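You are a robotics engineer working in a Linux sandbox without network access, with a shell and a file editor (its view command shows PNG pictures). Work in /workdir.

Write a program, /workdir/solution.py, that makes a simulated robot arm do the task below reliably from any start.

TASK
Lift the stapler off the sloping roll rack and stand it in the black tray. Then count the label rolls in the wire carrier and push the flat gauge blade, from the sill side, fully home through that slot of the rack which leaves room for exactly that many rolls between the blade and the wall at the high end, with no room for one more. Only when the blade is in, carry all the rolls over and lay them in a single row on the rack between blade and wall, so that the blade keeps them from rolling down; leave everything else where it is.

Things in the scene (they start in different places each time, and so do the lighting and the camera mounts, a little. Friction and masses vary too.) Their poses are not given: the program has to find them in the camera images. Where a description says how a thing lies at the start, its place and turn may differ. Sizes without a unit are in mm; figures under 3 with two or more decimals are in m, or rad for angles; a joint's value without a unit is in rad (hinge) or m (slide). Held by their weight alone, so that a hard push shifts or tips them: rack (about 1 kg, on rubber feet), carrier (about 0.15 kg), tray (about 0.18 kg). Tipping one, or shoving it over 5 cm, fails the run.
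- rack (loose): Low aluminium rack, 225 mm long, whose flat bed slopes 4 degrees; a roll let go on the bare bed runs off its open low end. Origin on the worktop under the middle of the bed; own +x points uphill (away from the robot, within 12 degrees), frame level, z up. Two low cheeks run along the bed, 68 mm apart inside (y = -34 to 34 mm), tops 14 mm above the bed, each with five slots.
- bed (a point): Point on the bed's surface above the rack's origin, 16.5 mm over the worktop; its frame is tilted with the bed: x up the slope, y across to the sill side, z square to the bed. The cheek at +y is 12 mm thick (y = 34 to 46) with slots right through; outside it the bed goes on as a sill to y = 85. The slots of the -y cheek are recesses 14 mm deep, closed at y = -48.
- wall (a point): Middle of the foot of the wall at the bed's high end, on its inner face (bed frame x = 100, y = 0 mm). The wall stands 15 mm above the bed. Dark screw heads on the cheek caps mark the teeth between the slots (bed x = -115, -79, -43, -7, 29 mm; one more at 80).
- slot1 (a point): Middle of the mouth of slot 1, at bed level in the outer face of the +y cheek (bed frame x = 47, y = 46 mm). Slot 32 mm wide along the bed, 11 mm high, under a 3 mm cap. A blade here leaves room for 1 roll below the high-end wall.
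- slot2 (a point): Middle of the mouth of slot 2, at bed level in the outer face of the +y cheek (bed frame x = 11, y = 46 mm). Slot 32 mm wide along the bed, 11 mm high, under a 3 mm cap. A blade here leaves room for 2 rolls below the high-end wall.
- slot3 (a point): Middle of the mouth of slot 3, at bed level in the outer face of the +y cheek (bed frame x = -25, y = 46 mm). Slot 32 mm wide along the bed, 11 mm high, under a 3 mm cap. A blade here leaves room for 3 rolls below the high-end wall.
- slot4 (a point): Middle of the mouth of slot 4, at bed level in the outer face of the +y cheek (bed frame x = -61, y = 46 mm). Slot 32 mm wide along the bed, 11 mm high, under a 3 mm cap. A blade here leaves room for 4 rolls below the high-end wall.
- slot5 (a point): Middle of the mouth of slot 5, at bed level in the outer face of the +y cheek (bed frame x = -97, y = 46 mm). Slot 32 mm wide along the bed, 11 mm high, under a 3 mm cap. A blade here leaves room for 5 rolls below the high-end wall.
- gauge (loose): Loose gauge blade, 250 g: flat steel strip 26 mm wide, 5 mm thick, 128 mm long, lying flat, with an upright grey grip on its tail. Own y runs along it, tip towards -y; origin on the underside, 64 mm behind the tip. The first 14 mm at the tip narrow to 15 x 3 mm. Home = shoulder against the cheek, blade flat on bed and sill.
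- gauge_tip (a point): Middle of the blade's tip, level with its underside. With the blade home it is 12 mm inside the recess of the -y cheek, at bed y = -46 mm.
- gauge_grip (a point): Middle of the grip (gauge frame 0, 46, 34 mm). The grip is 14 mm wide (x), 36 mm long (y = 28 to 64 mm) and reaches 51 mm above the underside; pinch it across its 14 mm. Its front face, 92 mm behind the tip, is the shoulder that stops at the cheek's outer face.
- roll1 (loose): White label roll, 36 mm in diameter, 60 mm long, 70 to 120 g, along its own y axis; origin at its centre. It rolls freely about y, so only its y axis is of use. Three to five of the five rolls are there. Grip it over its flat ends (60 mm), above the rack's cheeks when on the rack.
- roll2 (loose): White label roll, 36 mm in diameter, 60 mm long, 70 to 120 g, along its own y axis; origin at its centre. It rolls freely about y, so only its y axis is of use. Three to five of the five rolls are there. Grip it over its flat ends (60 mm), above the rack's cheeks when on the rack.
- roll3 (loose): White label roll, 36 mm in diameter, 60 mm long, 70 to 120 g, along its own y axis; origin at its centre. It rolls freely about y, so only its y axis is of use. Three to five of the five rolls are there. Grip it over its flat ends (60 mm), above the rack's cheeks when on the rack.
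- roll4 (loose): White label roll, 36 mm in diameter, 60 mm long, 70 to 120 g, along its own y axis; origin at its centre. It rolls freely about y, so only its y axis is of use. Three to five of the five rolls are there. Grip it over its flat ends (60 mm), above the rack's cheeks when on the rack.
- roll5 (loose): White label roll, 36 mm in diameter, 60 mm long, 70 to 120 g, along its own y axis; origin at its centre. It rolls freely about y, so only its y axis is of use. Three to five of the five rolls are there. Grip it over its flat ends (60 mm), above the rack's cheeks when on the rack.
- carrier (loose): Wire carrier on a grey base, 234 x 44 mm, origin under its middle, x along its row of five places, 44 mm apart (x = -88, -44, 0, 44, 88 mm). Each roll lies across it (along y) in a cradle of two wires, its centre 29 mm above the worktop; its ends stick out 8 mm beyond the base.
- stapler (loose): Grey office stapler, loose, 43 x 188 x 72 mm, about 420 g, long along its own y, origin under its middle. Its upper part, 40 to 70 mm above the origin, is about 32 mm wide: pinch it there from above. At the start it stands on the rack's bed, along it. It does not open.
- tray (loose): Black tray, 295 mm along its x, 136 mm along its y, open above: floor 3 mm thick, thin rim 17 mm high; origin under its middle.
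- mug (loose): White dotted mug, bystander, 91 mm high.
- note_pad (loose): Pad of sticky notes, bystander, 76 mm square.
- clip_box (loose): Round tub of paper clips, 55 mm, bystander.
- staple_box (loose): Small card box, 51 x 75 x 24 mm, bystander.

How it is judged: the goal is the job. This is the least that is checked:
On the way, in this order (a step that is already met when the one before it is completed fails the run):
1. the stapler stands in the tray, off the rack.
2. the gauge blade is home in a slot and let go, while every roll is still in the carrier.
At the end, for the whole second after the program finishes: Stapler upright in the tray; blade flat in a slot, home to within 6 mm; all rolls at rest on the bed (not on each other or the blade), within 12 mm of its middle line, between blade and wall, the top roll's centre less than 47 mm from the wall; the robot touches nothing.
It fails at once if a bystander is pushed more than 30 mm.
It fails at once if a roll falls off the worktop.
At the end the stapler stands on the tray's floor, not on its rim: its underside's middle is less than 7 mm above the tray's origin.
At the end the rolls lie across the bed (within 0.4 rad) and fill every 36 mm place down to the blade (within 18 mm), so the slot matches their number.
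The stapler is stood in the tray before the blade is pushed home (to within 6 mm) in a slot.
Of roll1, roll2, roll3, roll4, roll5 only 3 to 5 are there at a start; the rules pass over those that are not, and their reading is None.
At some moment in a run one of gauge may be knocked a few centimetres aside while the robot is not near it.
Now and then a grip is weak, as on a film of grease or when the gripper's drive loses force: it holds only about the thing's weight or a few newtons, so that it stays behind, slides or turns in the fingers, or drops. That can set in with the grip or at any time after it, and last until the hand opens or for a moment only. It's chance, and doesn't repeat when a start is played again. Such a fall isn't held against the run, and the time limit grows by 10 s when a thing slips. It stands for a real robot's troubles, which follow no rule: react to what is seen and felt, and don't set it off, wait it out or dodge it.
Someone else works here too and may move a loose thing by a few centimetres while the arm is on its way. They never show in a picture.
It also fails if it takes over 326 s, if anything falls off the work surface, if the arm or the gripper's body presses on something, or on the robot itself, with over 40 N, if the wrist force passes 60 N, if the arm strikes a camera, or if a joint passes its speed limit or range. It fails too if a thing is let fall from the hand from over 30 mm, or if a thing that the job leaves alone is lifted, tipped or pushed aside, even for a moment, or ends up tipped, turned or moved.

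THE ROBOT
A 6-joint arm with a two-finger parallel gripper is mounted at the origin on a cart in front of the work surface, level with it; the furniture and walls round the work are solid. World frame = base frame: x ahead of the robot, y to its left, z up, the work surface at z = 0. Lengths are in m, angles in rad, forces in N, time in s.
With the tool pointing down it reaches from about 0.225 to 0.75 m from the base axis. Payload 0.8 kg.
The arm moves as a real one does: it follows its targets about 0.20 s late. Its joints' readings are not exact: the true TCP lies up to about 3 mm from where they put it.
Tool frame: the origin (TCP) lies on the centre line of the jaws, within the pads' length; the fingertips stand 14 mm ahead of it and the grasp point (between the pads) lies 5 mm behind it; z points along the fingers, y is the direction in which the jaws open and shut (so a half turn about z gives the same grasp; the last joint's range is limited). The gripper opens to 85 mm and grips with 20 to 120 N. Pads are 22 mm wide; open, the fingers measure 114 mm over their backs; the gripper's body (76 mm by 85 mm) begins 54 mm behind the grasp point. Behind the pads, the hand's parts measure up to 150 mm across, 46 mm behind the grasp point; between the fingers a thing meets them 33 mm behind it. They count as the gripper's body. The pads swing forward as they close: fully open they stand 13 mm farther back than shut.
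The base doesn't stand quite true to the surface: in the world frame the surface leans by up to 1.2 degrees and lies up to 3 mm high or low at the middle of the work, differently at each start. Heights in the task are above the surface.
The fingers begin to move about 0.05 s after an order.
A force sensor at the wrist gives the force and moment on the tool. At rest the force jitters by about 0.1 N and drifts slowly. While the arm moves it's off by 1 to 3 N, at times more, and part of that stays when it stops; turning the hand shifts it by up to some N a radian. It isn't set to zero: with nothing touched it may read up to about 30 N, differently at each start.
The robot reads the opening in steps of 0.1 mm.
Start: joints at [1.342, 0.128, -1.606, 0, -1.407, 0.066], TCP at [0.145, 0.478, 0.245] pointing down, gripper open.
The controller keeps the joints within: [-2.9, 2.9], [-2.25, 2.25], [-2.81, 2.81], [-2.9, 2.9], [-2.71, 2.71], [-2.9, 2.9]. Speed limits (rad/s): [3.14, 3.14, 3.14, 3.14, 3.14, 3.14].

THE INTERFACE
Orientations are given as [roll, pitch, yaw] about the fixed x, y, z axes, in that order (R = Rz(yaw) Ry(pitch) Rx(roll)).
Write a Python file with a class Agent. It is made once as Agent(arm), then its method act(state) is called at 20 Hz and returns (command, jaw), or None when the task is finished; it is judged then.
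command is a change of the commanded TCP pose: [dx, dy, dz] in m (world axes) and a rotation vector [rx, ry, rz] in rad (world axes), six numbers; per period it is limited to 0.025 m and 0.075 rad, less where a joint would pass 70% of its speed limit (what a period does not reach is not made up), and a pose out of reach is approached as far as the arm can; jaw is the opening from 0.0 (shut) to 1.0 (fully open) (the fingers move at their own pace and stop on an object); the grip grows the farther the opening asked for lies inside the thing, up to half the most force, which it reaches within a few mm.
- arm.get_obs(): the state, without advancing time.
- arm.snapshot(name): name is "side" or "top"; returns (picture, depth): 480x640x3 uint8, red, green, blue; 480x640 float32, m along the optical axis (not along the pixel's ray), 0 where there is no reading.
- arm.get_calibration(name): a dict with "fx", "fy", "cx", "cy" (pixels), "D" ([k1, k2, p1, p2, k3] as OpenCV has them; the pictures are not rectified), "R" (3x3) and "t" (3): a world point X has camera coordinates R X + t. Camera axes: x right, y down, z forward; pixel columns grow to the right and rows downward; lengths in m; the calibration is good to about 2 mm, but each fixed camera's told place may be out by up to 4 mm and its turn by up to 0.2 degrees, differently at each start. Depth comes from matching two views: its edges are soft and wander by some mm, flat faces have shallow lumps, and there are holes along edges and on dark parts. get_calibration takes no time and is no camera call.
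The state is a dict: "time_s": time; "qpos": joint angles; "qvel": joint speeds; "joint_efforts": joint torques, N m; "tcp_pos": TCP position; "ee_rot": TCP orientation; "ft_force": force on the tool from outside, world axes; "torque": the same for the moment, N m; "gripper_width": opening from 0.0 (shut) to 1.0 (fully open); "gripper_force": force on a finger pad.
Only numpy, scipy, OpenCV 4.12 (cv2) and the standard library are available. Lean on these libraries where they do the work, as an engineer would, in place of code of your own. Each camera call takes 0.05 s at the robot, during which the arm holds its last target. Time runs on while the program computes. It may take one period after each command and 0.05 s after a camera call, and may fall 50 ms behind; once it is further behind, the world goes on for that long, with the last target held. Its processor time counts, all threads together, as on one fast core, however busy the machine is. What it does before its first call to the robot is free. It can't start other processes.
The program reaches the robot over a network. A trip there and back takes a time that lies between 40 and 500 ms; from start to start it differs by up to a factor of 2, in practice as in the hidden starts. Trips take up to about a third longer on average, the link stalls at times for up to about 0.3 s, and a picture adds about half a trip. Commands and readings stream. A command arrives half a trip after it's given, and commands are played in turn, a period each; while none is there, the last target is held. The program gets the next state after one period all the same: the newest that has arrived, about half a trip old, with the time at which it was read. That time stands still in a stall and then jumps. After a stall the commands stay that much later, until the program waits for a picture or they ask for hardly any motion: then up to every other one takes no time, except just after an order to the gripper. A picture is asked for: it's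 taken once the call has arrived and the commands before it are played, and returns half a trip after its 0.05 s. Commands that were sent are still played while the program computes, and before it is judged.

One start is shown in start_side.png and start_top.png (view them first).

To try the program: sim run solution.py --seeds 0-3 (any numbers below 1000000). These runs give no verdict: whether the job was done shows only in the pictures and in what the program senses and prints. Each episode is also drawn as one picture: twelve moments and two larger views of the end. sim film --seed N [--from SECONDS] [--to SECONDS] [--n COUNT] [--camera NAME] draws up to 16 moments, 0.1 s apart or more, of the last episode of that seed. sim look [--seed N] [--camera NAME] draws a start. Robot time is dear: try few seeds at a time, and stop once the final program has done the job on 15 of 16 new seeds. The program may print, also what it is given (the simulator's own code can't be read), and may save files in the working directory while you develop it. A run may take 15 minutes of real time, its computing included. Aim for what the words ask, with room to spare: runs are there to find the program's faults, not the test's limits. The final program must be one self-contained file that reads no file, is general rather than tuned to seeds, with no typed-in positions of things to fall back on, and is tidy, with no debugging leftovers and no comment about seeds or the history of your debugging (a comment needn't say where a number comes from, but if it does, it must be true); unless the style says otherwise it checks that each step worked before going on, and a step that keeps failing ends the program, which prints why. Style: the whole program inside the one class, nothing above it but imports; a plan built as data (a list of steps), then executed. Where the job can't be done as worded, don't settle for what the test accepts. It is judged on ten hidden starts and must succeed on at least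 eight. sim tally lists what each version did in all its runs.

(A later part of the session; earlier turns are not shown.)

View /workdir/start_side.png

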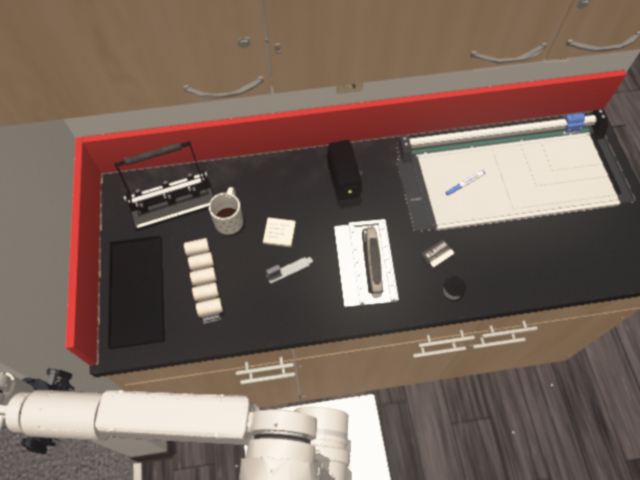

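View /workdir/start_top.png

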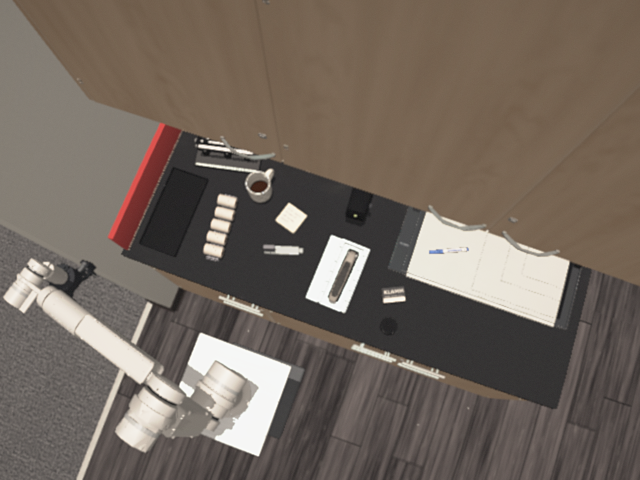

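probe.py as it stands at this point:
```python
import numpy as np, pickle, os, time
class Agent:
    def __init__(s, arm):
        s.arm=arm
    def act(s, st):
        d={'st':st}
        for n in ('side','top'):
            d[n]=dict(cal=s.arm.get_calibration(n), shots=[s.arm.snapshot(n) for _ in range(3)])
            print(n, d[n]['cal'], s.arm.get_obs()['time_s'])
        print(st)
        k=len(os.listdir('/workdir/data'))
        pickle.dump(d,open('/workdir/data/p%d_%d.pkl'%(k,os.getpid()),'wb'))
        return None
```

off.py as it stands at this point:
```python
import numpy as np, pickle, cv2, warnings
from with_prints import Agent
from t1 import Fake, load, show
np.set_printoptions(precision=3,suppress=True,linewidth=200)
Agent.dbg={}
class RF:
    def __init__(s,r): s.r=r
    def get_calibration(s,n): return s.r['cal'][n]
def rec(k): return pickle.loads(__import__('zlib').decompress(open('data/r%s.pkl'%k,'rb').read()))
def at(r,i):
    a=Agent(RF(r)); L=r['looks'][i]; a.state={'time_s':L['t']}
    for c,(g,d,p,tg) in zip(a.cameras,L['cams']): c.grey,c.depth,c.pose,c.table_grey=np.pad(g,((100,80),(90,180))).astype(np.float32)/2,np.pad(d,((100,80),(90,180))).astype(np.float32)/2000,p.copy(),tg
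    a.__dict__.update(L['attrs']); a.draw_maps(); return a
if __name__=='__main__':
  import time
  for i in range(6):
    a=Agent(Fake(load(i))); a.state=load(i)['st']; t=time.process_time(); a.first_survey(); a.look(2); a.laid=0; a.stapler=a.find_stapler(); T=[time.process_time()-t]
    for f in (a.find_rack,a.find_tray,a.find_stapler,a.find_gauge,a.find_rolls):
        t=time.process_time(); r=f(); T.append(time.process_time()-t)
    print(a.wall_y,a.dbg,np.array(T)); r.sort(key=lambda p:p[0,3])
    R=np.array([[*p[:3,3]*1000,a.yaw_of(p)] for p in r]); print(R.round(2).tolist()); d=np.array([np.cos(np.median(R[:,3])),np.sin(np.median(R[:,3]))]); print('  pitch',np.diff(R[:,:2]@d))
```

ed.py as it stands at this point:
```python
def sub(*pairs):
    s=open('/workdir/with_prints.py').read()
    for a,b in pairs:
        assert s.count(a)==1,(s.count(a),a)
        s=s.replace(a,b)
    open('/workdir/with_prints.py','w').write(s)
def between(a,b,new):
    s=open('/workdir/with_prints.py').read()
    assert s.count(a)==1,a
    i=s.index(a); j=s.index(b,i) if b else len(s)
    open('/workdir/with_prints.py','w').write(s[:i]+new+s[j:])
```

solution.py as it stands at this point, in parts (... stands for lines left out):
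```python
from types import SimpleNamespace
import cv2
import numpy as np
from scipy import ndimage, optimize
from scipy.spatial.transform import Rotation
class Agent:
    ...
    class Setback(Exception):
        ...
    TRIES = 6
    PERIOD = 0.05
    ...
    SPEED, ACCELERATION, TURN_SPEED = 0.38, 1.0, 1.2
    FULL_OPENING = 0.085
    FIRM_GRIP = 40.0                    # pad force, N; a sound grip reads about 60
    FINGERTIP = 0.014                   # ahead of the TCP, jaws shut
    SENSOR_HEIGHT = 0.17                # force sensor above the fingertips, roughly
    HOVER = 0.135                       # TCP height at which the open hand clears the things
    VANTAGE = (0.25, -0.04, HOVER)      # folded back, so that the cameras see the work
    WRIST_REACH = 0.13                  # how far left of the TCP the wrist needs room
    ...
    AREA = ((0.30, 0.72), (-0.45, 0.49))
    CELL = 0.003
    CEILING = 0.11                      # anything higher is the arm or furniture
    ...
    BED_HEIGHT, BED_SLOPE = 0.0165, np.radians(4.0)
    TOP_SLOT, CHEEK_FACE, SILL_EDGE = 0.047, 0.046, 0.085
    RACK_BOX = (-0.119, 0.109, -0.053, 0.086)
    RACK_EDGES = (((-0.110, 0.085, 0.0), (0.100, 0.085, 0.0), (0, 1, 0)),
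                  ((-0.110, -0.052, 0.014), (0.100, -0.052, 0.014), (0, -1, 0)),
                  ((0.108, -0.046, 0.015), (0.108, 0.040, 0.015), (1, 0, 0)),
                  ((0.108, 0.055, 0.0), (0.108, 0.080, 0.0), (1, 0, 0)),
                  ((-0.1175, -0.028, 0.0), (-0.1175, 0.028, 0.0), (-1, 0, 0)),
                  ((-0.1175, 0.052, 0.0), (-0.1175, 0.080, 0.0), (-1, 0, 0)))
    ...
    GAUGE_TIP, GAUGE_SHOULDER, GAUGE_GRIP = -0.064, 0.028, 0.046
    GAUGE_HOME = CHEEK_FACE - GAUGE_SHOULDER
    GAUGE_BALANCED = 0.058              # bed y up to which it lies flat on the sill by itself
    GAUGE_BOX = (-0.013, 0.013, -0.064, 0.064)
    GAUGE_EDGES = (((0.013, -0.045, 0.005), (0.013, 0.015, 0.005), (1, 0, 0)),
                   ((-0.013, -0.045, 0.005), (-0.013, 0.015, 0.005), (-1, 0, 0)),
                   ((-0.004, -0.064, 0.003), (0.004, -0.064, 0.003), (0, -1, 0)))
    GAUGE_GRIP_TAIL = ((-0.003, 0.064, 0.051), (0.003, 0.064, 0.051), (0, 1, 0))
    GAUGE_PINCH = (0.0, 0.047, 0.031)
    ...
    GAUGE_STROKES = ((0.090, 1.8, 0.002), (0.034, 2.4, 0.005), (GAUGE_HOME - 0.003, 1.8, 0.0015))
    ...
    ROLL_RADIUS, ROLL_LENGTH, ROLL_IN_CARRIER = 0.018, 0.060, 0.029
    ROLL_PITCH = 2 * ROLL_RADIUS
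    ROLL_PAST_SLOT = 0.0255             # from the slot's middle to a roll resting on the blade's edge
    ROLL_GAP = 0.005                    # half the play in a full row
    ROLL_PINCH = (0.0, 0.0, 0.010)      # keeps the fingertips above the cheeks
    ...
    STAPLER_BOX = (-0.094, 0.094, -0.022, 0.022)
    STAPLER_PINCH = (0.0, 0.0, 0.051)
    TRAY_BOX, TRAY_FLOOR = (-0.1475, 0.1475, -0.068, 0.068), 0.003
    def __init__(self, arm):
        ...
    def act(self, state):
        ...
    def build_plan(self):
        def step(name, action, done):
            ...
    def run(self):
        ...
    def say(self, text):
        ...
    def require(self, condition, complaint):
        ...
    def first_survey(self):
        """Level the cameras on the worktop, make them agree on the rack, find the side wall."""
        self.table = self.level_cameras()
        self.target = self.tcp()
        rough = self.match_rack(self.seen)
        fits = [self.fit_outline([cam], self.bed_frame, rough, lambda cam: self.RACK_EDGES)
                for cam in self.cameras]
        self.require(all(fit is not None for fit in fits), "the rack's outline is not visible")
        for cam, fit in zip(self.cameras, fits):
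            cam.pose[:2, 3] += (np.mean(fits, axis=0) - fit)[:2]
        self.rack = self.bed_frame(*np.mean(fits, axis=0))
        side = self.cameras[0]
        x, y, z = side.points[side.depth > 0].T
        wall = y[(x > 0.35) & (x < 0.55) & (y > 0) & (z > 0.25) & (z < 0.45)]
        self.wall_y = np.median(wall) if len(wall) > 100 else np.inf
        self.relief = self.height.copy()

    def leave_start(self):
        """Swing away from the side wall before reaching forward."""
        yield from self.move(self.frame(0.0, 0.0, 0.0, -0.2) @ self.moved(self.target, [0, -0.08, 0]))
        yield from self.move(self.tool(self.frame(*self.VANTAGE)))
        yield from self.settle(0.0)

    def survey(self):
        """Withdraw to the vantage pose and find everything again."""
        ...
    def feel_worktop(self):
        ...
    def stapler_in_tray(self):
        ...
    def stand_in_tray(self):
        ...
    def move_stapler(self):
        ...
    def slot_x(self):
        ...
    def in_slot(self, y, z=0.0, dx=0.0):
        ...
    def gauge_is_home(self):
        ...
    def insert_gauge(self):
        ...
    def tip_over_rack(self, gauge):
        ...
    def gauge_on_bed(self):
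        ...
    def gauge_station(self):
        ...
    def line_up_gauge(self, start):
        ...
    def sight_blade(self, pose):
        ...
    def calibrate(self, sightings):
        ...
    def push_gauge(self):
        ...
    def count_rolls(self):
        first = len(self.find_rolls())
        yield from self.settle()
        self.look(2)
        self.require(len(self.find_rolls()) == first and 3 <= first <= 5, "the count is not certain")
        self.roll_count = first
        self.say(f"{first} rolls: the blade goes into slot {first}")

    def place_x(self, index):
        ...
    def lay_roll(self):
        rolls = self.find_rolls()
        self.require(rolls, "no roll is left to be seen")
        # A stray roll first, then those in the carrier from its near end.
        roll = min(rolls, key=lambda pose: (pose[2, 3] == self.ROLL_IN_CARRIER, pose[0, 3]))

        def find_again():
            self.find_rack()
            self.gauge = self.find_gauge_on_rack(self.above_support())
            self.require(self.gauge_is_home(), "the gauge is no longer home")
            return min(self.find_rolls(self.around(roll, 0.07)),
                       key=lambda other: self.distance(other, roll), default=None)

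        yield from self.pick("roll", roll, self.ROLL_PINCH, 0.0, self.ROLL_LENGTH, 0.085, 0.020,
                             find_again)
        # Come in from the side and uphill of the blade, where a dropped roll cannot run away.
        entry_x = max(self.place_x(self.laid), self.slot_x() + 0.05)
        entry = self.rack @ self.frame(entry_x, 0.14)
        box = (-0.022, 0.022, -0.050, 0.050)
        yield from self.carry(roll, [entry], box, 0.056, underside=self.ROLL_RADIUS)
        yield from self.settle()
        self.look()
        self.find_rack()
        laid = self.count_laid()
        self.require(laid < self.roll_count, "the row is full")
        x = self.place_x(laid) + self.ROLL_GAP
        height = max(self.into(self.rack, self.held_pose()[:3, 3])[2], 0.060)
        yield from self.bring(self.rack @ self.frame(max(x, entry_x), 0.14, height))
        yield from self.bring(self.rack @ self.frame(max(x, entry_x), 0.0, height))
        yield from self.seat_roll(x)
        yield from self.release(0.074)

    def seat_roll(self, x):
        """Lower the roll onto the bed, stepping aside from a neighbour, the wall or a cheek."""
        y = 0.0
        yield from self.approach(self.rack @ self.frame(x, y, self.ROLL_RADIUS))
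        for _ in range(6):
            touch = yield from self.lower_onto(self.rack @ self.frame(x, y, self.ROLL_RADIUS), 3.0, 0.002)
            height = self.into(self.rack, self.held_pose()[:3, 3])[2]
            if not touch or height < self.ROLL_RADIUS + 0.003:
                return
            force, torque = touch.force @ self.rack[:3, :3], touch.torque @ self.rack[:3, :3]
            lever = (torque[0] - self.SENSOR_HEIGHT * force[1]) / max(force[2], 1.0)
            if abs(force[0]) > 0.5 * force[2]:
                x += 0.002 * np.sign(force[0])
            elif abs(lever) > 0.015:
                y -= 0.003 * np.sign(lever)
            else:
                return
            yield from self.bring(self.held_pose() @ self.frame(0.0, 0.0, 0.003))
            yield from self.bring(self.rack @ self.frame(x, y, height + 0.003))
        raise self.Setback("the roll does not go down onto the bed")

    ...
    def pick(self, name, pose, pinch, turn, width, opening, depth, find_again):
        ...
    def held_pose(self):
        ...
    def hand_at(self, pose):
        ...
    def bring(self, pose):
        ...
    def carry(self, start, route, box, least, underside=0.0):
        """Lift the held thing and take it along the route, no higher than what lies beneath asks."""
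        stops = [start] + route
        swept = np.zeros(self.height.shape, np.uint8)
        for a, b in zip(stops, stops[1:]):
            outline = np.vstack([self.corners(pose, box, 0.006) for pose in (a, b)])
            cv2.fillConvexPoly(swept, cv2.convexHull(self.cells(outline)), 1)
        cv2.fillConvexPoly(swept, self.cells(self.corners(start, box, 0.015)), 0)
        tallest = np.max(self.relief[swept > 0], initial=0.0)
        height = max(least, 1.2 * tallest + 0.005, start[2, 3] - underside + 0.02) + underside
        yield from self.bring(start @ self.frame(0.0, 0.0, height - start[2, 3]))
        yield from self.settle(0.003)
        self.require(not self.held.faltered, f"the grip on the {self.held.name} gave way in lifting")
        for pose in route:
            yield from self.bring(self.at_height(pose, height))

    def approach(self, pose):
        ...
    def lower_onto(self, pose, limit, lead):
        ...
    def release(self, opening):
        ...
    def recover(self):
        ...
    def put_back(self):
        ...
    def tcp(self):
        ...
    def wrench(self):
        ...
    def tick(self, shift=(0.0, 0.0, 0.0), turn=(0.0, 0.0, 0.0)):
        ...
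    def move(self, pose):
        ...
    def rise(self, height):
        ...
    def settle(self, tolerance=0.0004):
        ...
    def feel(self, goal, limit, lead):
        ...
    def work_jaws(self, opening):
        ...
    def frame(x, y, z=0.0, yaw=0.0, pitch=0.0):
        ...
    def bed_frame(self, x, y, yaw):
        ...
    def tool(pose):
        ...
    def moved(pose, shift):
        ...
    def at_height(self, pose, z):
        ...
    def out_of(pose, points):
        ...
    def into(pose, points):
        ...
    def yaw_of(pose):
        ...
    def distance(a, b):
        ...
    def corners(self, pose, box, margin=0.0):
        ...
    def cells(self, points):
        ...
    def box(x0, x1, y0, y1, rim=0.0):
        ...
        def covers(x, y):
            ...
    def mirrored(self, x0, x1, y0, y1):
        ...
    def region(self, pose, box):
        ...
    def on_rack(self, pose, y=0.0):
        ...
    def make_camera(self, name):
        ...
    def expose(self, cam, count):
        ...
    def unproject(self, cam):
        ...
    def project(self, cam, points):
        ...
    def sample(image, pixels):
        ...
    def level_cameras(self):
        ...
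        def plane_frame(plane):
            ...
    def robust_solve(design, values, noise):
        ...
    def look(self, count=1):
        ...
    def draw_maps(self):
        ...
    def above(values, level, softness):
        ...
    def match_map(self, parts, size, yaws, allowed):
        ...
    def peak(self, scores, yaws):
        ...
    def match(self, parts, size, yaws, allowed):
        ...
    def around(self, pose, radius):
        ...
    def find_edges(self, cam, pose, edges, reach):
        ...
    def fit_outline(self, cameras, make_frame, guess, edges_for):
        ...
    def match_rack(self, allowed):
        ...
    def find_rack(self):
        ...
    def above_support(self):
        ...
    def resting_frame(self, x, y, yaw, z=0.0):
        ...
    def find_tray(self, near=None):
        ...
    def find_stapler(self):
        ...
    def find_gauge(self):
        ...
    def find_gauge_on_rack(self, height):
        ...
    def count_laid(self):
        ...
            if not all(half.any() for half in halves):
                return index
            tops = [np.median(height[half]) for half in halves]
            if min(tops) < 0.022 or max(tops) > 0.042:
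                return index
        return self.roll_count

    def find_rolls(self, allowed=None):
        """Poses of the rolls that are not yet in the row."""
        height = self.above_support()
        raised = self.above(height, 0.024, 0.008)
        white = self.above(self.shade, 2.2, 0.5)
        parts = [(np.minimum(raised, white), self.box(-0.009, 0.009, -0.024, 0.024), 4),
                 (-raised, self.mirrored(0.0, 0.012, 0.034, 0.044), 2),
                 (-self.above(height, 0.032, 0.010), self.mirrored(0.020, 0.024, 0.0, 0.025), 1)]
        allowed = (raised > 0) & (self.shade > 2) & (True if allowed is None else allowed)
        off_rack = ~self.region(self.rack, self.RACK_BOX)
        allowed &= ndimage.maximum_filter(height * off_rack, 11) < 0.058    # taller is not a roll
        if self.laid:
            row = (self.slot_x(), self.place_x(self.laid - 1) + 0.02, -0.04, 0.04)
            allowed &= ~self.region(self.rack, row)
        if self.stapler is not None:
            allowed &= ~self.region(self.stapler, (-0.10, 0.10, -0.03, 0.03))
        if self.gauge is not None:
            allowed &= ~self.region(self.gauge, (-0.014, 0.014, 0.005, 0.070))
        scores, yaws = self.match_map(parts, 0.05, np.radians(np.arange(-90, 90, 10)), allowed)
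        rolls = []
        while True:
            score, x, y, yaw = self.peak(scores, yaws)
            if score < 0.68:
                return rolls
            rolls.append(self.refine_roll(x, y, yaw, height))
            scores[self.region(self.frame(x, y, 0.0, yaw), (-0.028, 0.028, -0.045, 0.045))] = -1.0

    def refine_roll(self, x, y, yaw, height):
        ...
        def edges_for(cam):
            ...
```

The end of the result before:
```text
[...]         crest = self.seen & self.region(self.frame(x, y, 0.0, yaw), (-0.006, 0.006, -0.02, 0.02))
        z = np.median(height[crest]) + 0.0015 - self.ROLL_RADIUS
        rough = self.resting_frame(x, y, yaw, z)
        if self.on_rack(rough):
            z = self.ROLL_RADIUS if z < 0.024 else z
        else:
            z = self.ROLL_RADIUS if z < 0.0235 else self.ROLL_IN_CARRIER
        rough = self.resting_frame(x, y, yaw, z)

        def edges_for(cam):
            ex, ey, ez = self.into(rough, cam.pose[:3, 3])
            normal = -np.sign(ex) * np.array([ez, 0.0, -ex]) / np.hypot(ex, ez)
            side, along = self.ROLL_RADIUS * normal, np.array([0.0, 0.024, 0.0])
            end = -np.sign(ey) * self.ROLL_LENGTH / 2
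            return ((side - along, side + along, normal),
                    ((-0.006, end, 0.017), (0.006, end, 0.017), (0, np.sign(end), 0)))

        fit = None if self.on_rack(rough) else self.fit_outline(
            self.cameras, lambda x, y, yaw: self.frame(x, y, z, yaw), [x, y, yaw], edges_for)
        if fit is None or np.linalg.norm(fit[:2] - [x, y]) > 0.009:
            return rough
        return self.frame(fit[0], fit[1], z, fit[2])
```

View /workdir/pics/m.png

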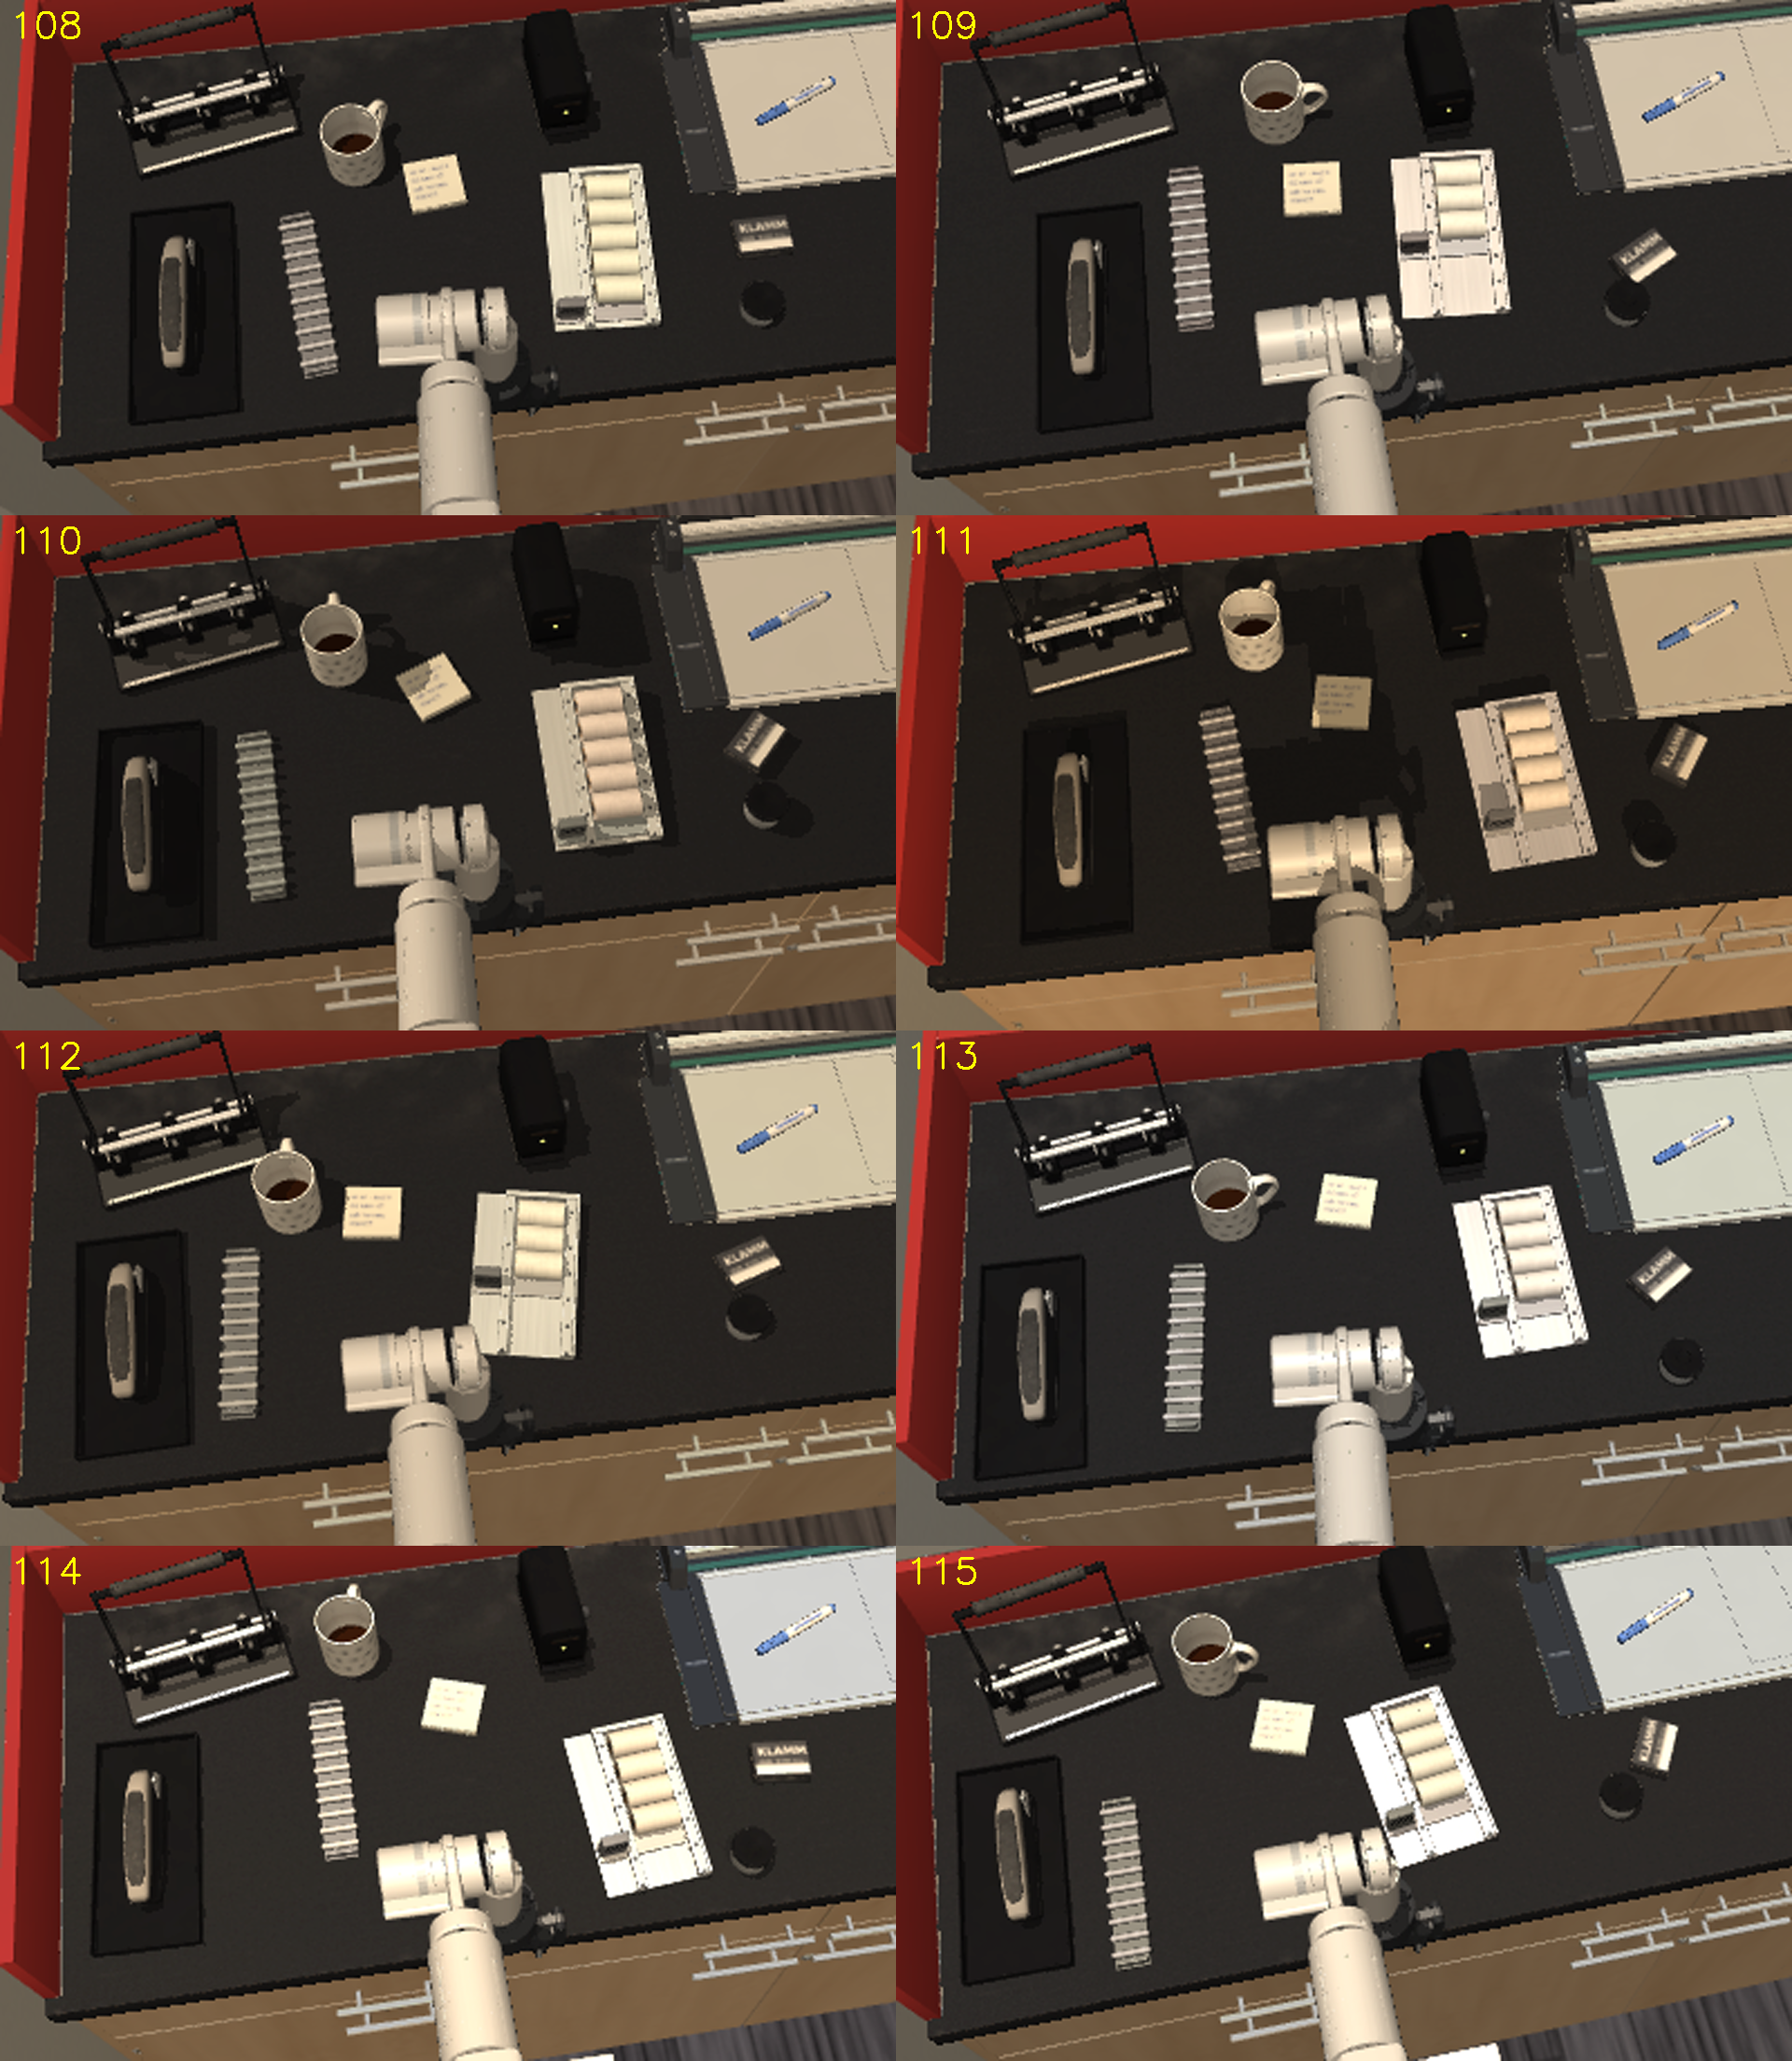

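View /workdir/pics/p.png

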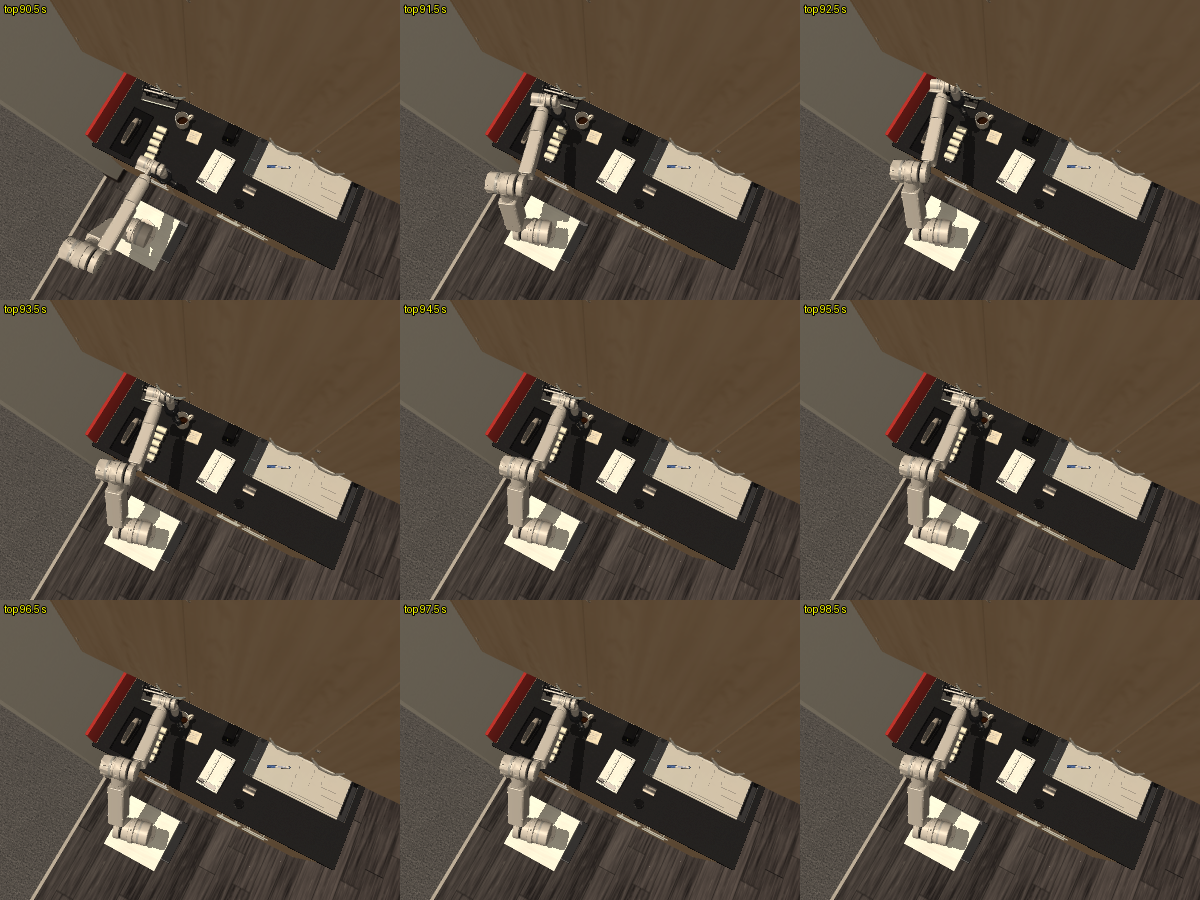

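```bash
cd /workdir; mkdir -p old; mv data/p* old/; cat > probe.py <<'E'
import numpy as np, pickle
class Agent:
    def __init__(s, arm): s.arm=arm
    def act(s, st):
        d={'st':st}
        for n in ('side','top'): d[n]=dict(cal=s.arm.get_calibration(n), shots=[s.arm.snapshot(n) for _ in range(3)])
        k='%d'%(abs(d['side']['cal']['t'][0])*1e6); print(k)
        pickle.dump(d,open('/workdir/data/p%s_.pkl'%k,'wb'))
E
sim run probe.py --seeds 100-127 | grep -v "peaks\|printed" | paste - - | awk '{printf "%s%s ",$2,$NF}'; cat > t10.py <<'E'
from off import *
import glob
Agent.say=lambda s,t:None
ims=[]
for f in sorted(glob.glob('data/p*_.pkl')):
    d=pickle.load(open(f,'rb')); a=Agent(Fake(d)); a.state=d['st']; a.first_survey(); a.laid=0; o=[]
    for k in range(3):
        a.look(2); a.dbg.clear(); a.stapler=a.find_stapler(); a.gauge=a.find_gauge(); a.find_tray(); r=a.find_rolls(); s=np.array(a.dbg['rolls']); o.append((int((s>.8).sum()),float(s[s>.8].min()),float(s[s<=.8].max())))
    print(f[6:-5],o,'gauge %.2f tray %.2f stapler %.2f'%(a.dbg['gauge'][0],a.dbg['tray'][0],a.dbg['stapler'][0]), 'tray y %.3f wall %.3f'%(a.dbg['tray'][2],a.wall_y))
    if max(x[2] for x in o)>.6: ims.append(show(a))
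if ims: cv2.imwrite('pics/a.png',np.vstack(ims[:4]))
E
echo; python3 t10.py
```

View /workdir/pics/a.png

```text
100:3123 101:22805 102:22365 103:3781 104:8879 105:22007 106:21840 107:13407 108:3547 109:13927 110:28219 111:12285 112:37730 113:7830 114:12237 115:5473 116:31028 117:14430 118:8906 119:15312 120:13247 121:4085 122:16143 123:11242 124:10121 125:15868 126:31040 127:6315 runrun 
10121 [(3, 0.96, 0.37), (3, 0.96, -0.01), (3, 0.97, 0.05)] gauge 0.88 tray 0.83 stapler 0.93 tray y 0.360 wall 0.523
11242 [(3, 1.0, 0.42), (3, 1.0, 0.36), (3, 1.0, 0.35)] gauge 0.90 tray 0.57 stapler 0.96 tray y 0.372 wall 0.518
12237 [(4, 0.91, 0.32), (4, 0.9, 0.32), (4, 0.89, 0.3)] gauge 0.89 tray 0.78 stapler 0.93 tray y 0.387 wall 0.523
12285 [(4, 0.92, 0.34), (4, 0.92, 0.19), (4, 0.93, 0.21)] gauge 0.96 tray 0.81 stapler 0.95 tray y 0.336 wall 0.516
13247 [(3, 0.95, 0.13), (3, 0.95, 0.12), (3, 0.96, 0.02)] gauge 0.90 tray 0.87 stapler 0.95 tray y 0.336 wall 0.519
13407 [(3, 0.96, 0.62), (3, 0.96, 0.6), (3, 0.97, 0.56)] gauge 0.92 tray 0.84 stapler 0.92 tray y 0.345 wall 0.521
13927 [(3, 0.94, 0.41), (3, 0.94, 0.35), (3, 0.94, 0.37)] gauge 0.90 tray 0.89 stapler 0.95 tray y 0.297 wall 0.523
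14430 [(5, 0.96, 0.33), (5, 0.96, 0.41), (5, 0.96, 0.32)] gauge 0.92 tray 0.75 stapler 0.92 tray y 0.366 wall 0.521
15312 [(3, 0.99, 0.41), (3, 0.98, 0.4), (3, 0.98, 0.3)] gauge 0.87 tray 0.86 stapler 0.97 tray y 0.306 wall 0.526
15868 [(3, 0.92, 0.32), (3, 0.92, 0.31), (3, 0.91, 0.32)] gauge 0.87 tray 0.81 stapler 0.95 tray y 0.366 wall 0.517
16143 [(4, 0.94, 0.01), (4, 0.94, 0.44), (4, 0.94, 0.4)] gauge 0.96 tray 0.79 stapler 0.94 tray y 0.351 wall 0.512
21840 [(3, 0.96, 0.43), (3, 0.97, 0.39), (3, 0.97, 0.43)] gauge 0.91 tray 0.81 stapler 0.94 tray y 0.360 wall 0.516
22007 [(5, 0.94, 0.37), (5, 0.95, 0.45), (5, 0.94, 0.49)] gauge 0.91 tray 0.84 stapler 0.93 tray y 0.363 wall 0.514
22365 [(5, 0.91, 0.43), (5, 0.91, 0.38), (5, 0.91, 0.4)] gauge 0.94 tray 0.62 stapler 0.96 tray y 0.375 wall 0.512
22805 [(3, 0.97, 0.37), (3, 0.96, 0.28), (3, 0.96, 0.37)] gauge 0.92 tray 0.85 stapler 0.95 tray y 0.360 wall 0.517
28219 [(5, 0.94, 0.43), (5, 0.94, 0.16), (5, 0.93, 0.41)] gauge 0.95 tray 0.61 stapler 0.92 tray y 0.360 wall 0.514
31028 [(3, 0.94, 0.34), (3, 0.93, 0.33), (3, 0.94, 0.32)] gauge 0.91 tray 0.85 stapler 0.94 tray y 0.375 wall 0.519
31040 [(4, 0.96, 0.49), (4, 0.96, 0.47), (4, 0.96, 0.54)] gauge 0.91 tray 0.85 stapler 0.94 tray y 0.321 wall 0.516
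3123 [(5, 0.92, 0.33), (5, 0.93, 0.4), (5, 0.93, 0.38)] gauge 0.97 tray 0.77 stapler 0.96 tray y 0.354 wall 0.518
3547 [(5, 0.92, 0.74), (5, 0.91, 0.45), (5, 0.9, 0.36)] gauge 0.91 tray 0.81 stapler 0.95 tray y 0.363 wall 0.525
37730 [(3, 0.99, 0.35), (3, 0.99, 0.38), (3, 0.98, 0.32)] gauge 0.91 tray 0.79 stapler 0.94 tray y 0.366 wall 0.514
3781 [(5, 0.91, 0.35), (5, 0.91, 0.29), (5, 0.91, 0.23)] gauge 0.89 tray 0.81 stapler 0.93 tray y 0.366 wall 0.526
4085 [(4, 0.97, 0.39), (4, 0.96, 0.42), (4, 0.97, 0.4)] gauge 0.94 tray 0.80 stapler 0.93 tray y 0.393 wall 0.523
5473 [(4, 0.97, 0.19), (4, 0.97, 0.19), (4, 0.96, 0.15)] gauge 0.92 tray 0.76 stapler 0.95 tray y 0.396 wall 0.516
6315 [(5, 0.92, 0.33), (5, 0.92, 0.35), (5, 0.92, 0.27)] gauge 0.89 tray 0.86 stapler 0.93 tray y 0.387 wall 0.515
7830 [(4, 0.93, 0.51), (4, 0.93, 0.48), (4, 0.94, 0.49)] gauge 0.91 tray 0.83 stapler 0.94 tray y 0.405 wall 0.521
8879 [(3, 0.96, 0.43), (3, 0.96, 0.49), (3, 0.95, 0.48)] gauge 0.92 tray 0.88 stapler 0.97 tray y 0.360 wall 0.519
8906 [(5, 0.95, 0.41), (5, 0.95, 0.46), (5, 0.95, 0.42)] gauge 0.91 tray 0.84 stapler 0.93 tray y 0.360 wall 0.514
```

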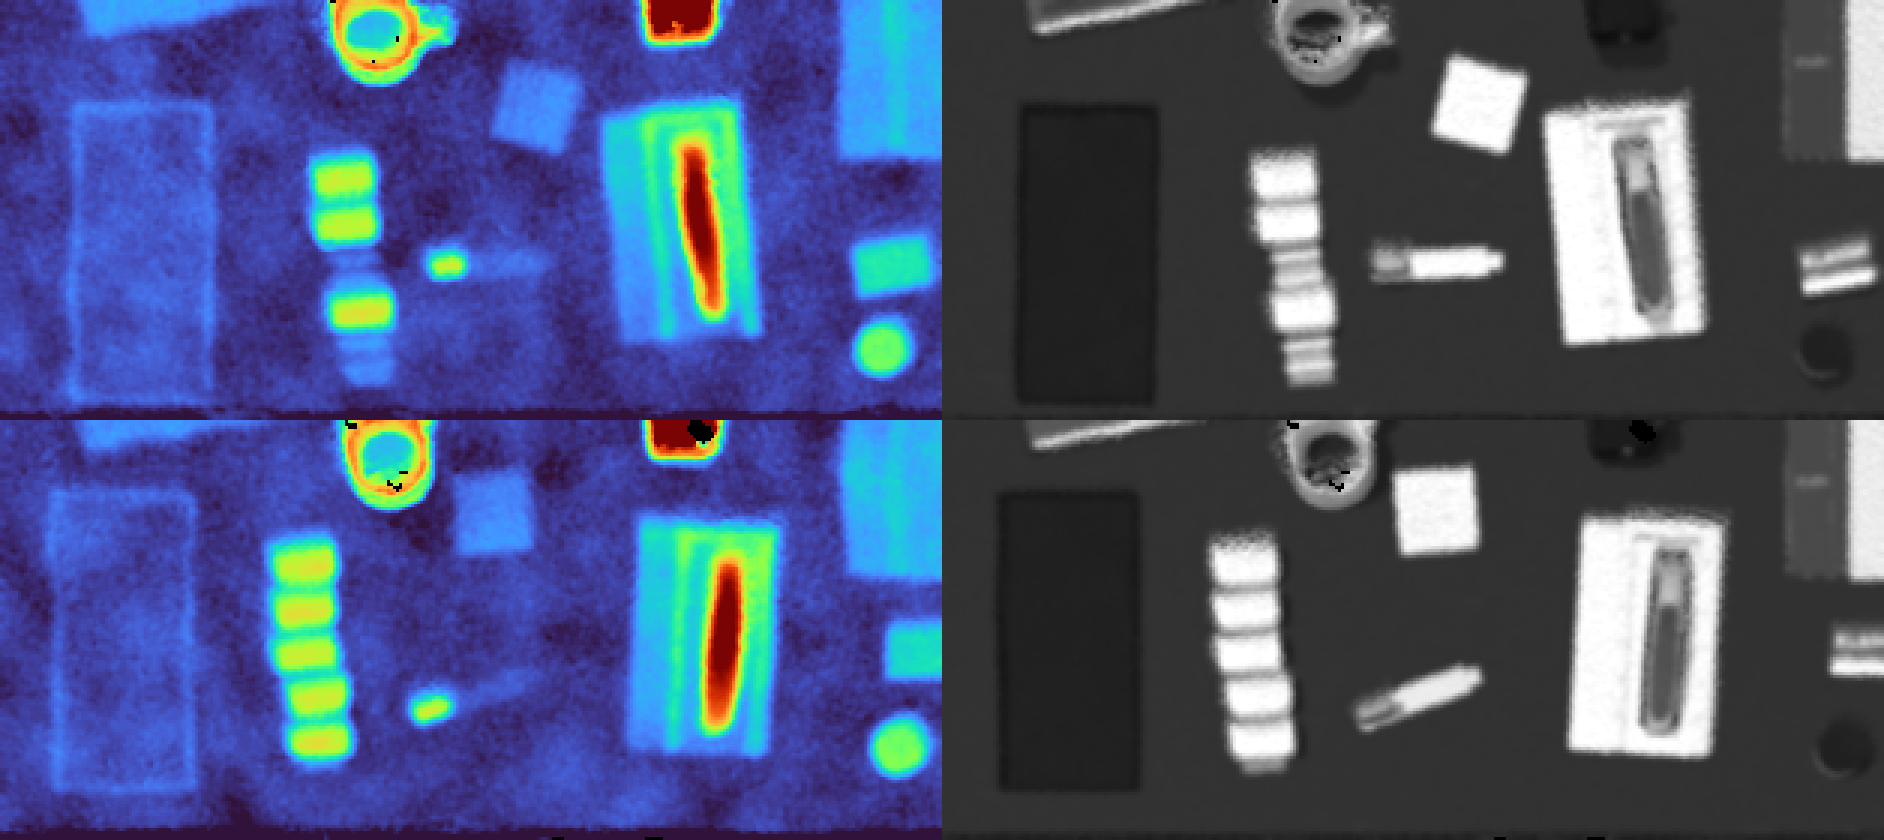

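```bash
cd /workdir; python3 - <<'E'
from ed import *
sub(('''make them agree on the rack, find the side wall."""''','''make them agree on the rack, note the obstacles."""'''),
("""        self.relief = self.height.copy()
""","""        self.relief = self.height.copy()
        # The height map flattens thin walls such as the mug's, so tall things get a map of their own.
        self.draw_maps()
        hits = np.zeros(self.height.shape)
        for cam in self.cameras:
            column, row = self.cells(cam.points[cam.inside & (cam.points[..., 2] > self.TALL)]).T
            np.add.at(hits, (row.clip(max=len(hits) - 1), column.clip(max=hits.shape[1] - 1)), 1)
        self.tall = (hits > 0) & (ndimage.uniform_filter(hits, 3) > 0.3)
        self.tall &= ~self.region(self.rack, self.RACK_BOX)
"""),
("    CEILING = ","    TALL = 0.068                        # higher than a roll or the gauge's grip\n    CEILING = "),
("        tallest = np.max(self.relief[swept > 0], initial=0.0)\n","        tallest = np.max(np.where(self.tall, 0.09, self.relief)[swept > 0], initial=0.0)\n"),
("""        if self.laid:
            row =""","""        allowed &= ndimage.distance_transform_edt(~self.tall) * self.CELL > 0.021
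        if self.laid:
            row ="""),
('''    def find_rolls(self, allowed=None):
        """Poses of the rolls that are not yet in the row."""''','''    def find_rolls(self, allowed=None, least_score=0.68):
        """Poses of the rolls that are not yet in the row, the surest first."""'''),
("if score < 0.68:","if score < least_score:"),
("first = len(self.find_rolls())","first = len(self.find_rolls(least_score=0.8))"),
("""        self.require(len(self.find_rolls()) == first and 3 <= first <= 5, "the count is not certain")
""","""        second = len(self.find_rolls(least_score=0.8))
        self.require(first == second and 3 <= first <= 5, "the count is not certain")
"""),
("        rolls = self.find_rolls()\n","        rolls = self.find_rolls()[:self.roll_count - self.laid]\n"),
("""            touch = yield from self.lower_onto(self.rack @ self.frame(x, y, self.ROLL_RADIUS), 3.0, 0.002)
""","""            seat = self.rack @ self.frame(x, y, self.ROLL_RADIUS)
            touch = yield from self.lower_onto(seat, 3.0, 0.002)
"""),
)
s=open('t10.py').read()
s=s.replace("    if max(x[2]","""    T=a.grid[a.tall]; cl=min(np.linalg.norm(np.maximum(np.abs(a.into(p,T)[:,:2])-[.02,.075],0),axis=1).min() for p in r); print('      link clearance %.0f, centre to tall %.0f, tall cells near the work %d'%(cl*1000,1000*min(np.linalg.norm(T[:,:2]-p[:2,3],axis=1).min() for p in r),(T[:,0]<.58).sum()))
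    if max(x[2]""")
open('t10.py','w').write(s)
E
python3 t10.py | paste - - | cut -c1-75,125-
```

```text
10121 [(3, 0.96, -0.06), (3, 0.96, -0.01), (3, 0.97, -0.05)] gauge 0.88 tra link clearance 20, centre to tall 76, tall cells near the work 0
11242 [(3, 1.0, 0.36), (3, 1.0, 0.36), (3, 1.0, 0.35)] gauge 0.90 tray 0.57clearance 10, centre to tall 71, tall cells near the work 0
12237 [(4, 0.91, 0.28), (4, 0.9, 0.25), (4, 0.89, 0.22)] gauge 0.89 tray 0.k clearance 41, centre to tall 70, tall cells near the work 2
12285 [(4, 0.92, 0.2), (4, 0.92, 0.19), (4, 0.93, 0.21)] gauge 0.96 tray 0.k clearance 55, centre to tall 94, tall cells near the work 0
13247 [(3, 0.95, 0.13), (3, 0.95, 0.12), (3, 0.96, 0.02)] gauge 0.90 tray 0nk clearance 185, centre to tall 261, tall cells near the work 0
13407 [(3, 0.96, 0.62), (3, 0.96, 0.6), (3, 0.97, 0.56)] gauge 0.92 tray 0.k clearance 74, centre to tall 104, tall cells near the work 0
13927 [(3, 0.94, 0.41), (3, 0.94, 0.35), (3, 0.94, 0.37)] gauge 0.90 tray 0nk clearance 48, centre to tall 118, tall cells near the work 0
14430 [(5, 0.96, 0.33), (5, 0.96, 0.33), (5, 0.96, 0.32)] gauge 0.92 tray 0nk clearance 32, centre to tall 63, tall cells near the work 0
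15312 [(3, 0.99, 0.41), (3, 0.98, 0.4), (3, 0.98, 0.3)] gauge 0.87 tray 0.8 clearance 117, centre to tall 142, tall cells near the work 0
15868 [(3, 0.92, 0.32), (3, 0.92, 0.31), (3, 0.91, 0.32)] gauge 0.87 tray 0nk clearance 45, centre to tall 108, tall cells near the work 0
16143 [(4, 0.94, 0.01), (4, 0.94, -0.04), (4, 0.94, -0.02)] gauge 0.96 traylink clearance 48, centre to tall 112, tall cells near the work 0
21840 [(3, 0.96, 0.4), (3, 0.97, 0.39), (3, 0.97, 0.43)] gauge 0.91 tray 0.k clearance 79, centre to tall 126, tall cells near the work 0
22007 [(5, 0.94, 0.37), (5, 0.95, 0.36), (5, 0.94, 0.35)] gauge 0.91 tray 0nk clearance 51, centre to tall 114, tall cells near the work 0
22365 [(5, 0.91, 0.43), (5, 0.91, 0.38), (5, 0.91, 0.4)] gauge 0.94 tray 0.k clearance 3, centre to tall 79, tall cells near the work 0
22805 [(3, 0.97, 0.37), (3, 0.96, 0.28), (3, 0.96, 0.37)] gauge 0.92 tray 0nk clearance 137, centre to tall 171, tall cells near the work 0
28219 [(5, 0.94, 0.31), (5, 0.94, 0.16), (5, 0.93, 0.23)] gauge 0.95 tray 0nk clearance 72, centre to tall 135, tall cells near the work 2
31028 [(3, 0.94, 0.34), (3, 0.93, 0.33), (3, 0.94, 0.32)] gauge 0.91 tray 0nk clearance 60, centre to tall 100, tall cells near the work 0
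31040 [(4, 0.96, 0.49), (4, 0.96, 0.47), (4, 0.96, 0.54)] gauge 0.91 tray 0nk clearance 58, centre to tall 101, tall cells near the work 0
3123 [(5, 0.92, 0.33), (5, 0.93, 0.4), (5, 0.93, 0.38)] gauge 0.97 tray 0.7 clearance 41, centre to tall 101, tall cells near the work 0
3547 [(5, 0.92, 0.35), (5, 0.91, 0.28), (5, 0.9, 0.28)] gauge 0.91 tray 0.8 clearance 33, centre to tall 91, tall cells near the work 0
37730 [(3, 0.99, 0.35), (3, 0.99, 0.38), (3, 0.98, 0.32)] gauge 0.91 tray 0nk clearance 25, centre to tall 71, tall cells near the work 0
3781 [(5, 0.91, 0.35), (5, 0.91, 0.29), (5, 0.91, 0.23)] gauge 0.89 tray 0.k clearance 30, centre to tall 60, tall cells near the work 0
4085 [(4, 0.97, 0.39), (4, 0.96, 0.38), (4, 0.97, 0.4)] gauge 0.94 tray 0.8 clearance 27, centre to tall 67, tall cells near the work 0
5473 [(4, 0.97, 0.19), (4, 0.97, 0.19), (4, 0.96, 0.15)] gauge 0.92 tray 0.k clearance 155, centre to tall 209, tall cells near the work 0
6315 [(5, 0.92, 0.33), (5, 0.92, -0.0), (5, 0.92, 0.27)] gauge 0.89 tray 0.k clearance 0, centre to tall 65, tall cells near the work 0
7830 [(4, 0.93, 0.51), (4, 0.93, 0.48), (4, 0.94, 0.49)] gauge 0.91 tray 0.k clearance 40, centre to tall 77, tall cells near the work 0
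8879 [(3, 0.96, 0.15), (3, 0.96, 0.05), (3, 0.95, 0.02)] gauge 0.92 tray 0.k clearance 1, centre to tall 79, tall cells near the work 0
8906 [(5, 0.95, 0.32), (5, 0.95, 0.35), (5, 0.95, 0.31)] gauge 0.91 tray 0.k clearance 67, centre to tall 106, tall cells near the work 0
```

```bash
cd /workdir; python3 - <<'E'
from ed import *
sub(("(ndimage.uniform_filter(hits, 3) > 0.3)","(ndimage.uniform_filter(hits, 7) > 0.25)"),
("""pose[0, 3]))

        def find_again""","""pose[0, 3]))
        # Any angle about its axis grips a roll, so lean the hand away from a tall neighbour.
        neighbour = self.into(roll, self.grid[self.tall & self.around(roll, 0.095)])
        if len(neighbour):
            roll = roll @ self.frame(0.0, 0.0, pitch=-0.25 * np.sign(neighbour[:, 0].mean()))

        def find_again"""))
E
python3 t10.py | paste - - | awk '{print $1,$2,$5,$8,$4,$7,$10,$(NF-12),$(NF-11),$NF}' | column -c 200; grep -v "# DEV" with_prints.py > solution.py; sim run solution.py --seeds 102,104,108,127 | tee reg.txt | grep -v "lay roll\|count\|feel\|drawn\|printed"; sim tally | tail -1
```

```text
seed 102: ran (254.55 s, 11.35 s of it while the program computed)
  peaks (forces smoothed over 0.04 s; joint_speed as a share of its limit): {'wrist_N': 17.41, 'joint_speed': 0.4}; upsets: ['tray was moved 26 mm at 30.8 s', 'gauge knocked at 87.2 s']
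    [  17.1 s] stand the stapler in the tray
    [  42.6 s] 5 rolls: the blade goes into slot 5
    [  45.3 s] push the gauge home
    [  98.8 s] setback: the grip on the roll gave way in lifting
    [ 144.6 s] setback: the grip on the roll gave way in lifting
    [ 251.6 s] done: 5 rolls lie between blade and wall
seed 104: ran (150.02 s, 7.58 s of it while the program computed)
  peaks (forces smoothed over 0.04 s; joint_speed as a share of its limit): {'wrist_N': 11.11, 'joint_speed': 0.38}; upsets: ['gauge knocked at 29.8 s']
    [  14.5 s] stand the stapler in the tray
    [  37.8 s] 3 rolls: the blade goes into slot 3
    [  40.0 s] push the gauge home
    [ 147.2 s] done: 3 rolls lie between blade and wall
seed 108: ran (207.36 s, 9.53 s of it while the program computed)
  peaks (forces smoothed over 0.04 s; joint_speed as a share of its limit): {'wrist_N': 15.02, 'joint_speed': 0.43}; upsets: ['tray was moved 27 mm at 29.0 s', 'gauge knocked at 35.5 s']
    [  15.3 s] stand the stapler in the tray
    [  41.4 s] 5 rolls: the blade goes into slot 5
    [  43.9 s] push the gauge home
    [ 204.7 s] done: 5 rolls lie between blade and wall
seed 127: ran (242.12 s, 10.18 s of it while the program computed)
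  peaks (forces smoothed over 0.04 s; joint_speed as a share of its limit): {'wrist_N': 14.5, 'joint_speed': 0.41}; upsets: ['gauge knocked at 89.7 s']
    [  17.8 s] stand the stapler in the tray
    [  44.2 s] 5 rolls: the blade goes into slot 5
    [  46.5 s] push the gauge home
    [  90.7 s] push the gauge home
    [ 191.4 s] setback: the roll slipped out of the fingers
    [ 239.4 s] done: 5 rolls lie between blade and wall
4 run
version 12, solution.py as it stands: 4 runs, on seeds 102,104,108,127; peak wrist force 17 N, highest fall 0 mm, largest shift of a thing to be left alone 0 mm
bash: column: command not found
```

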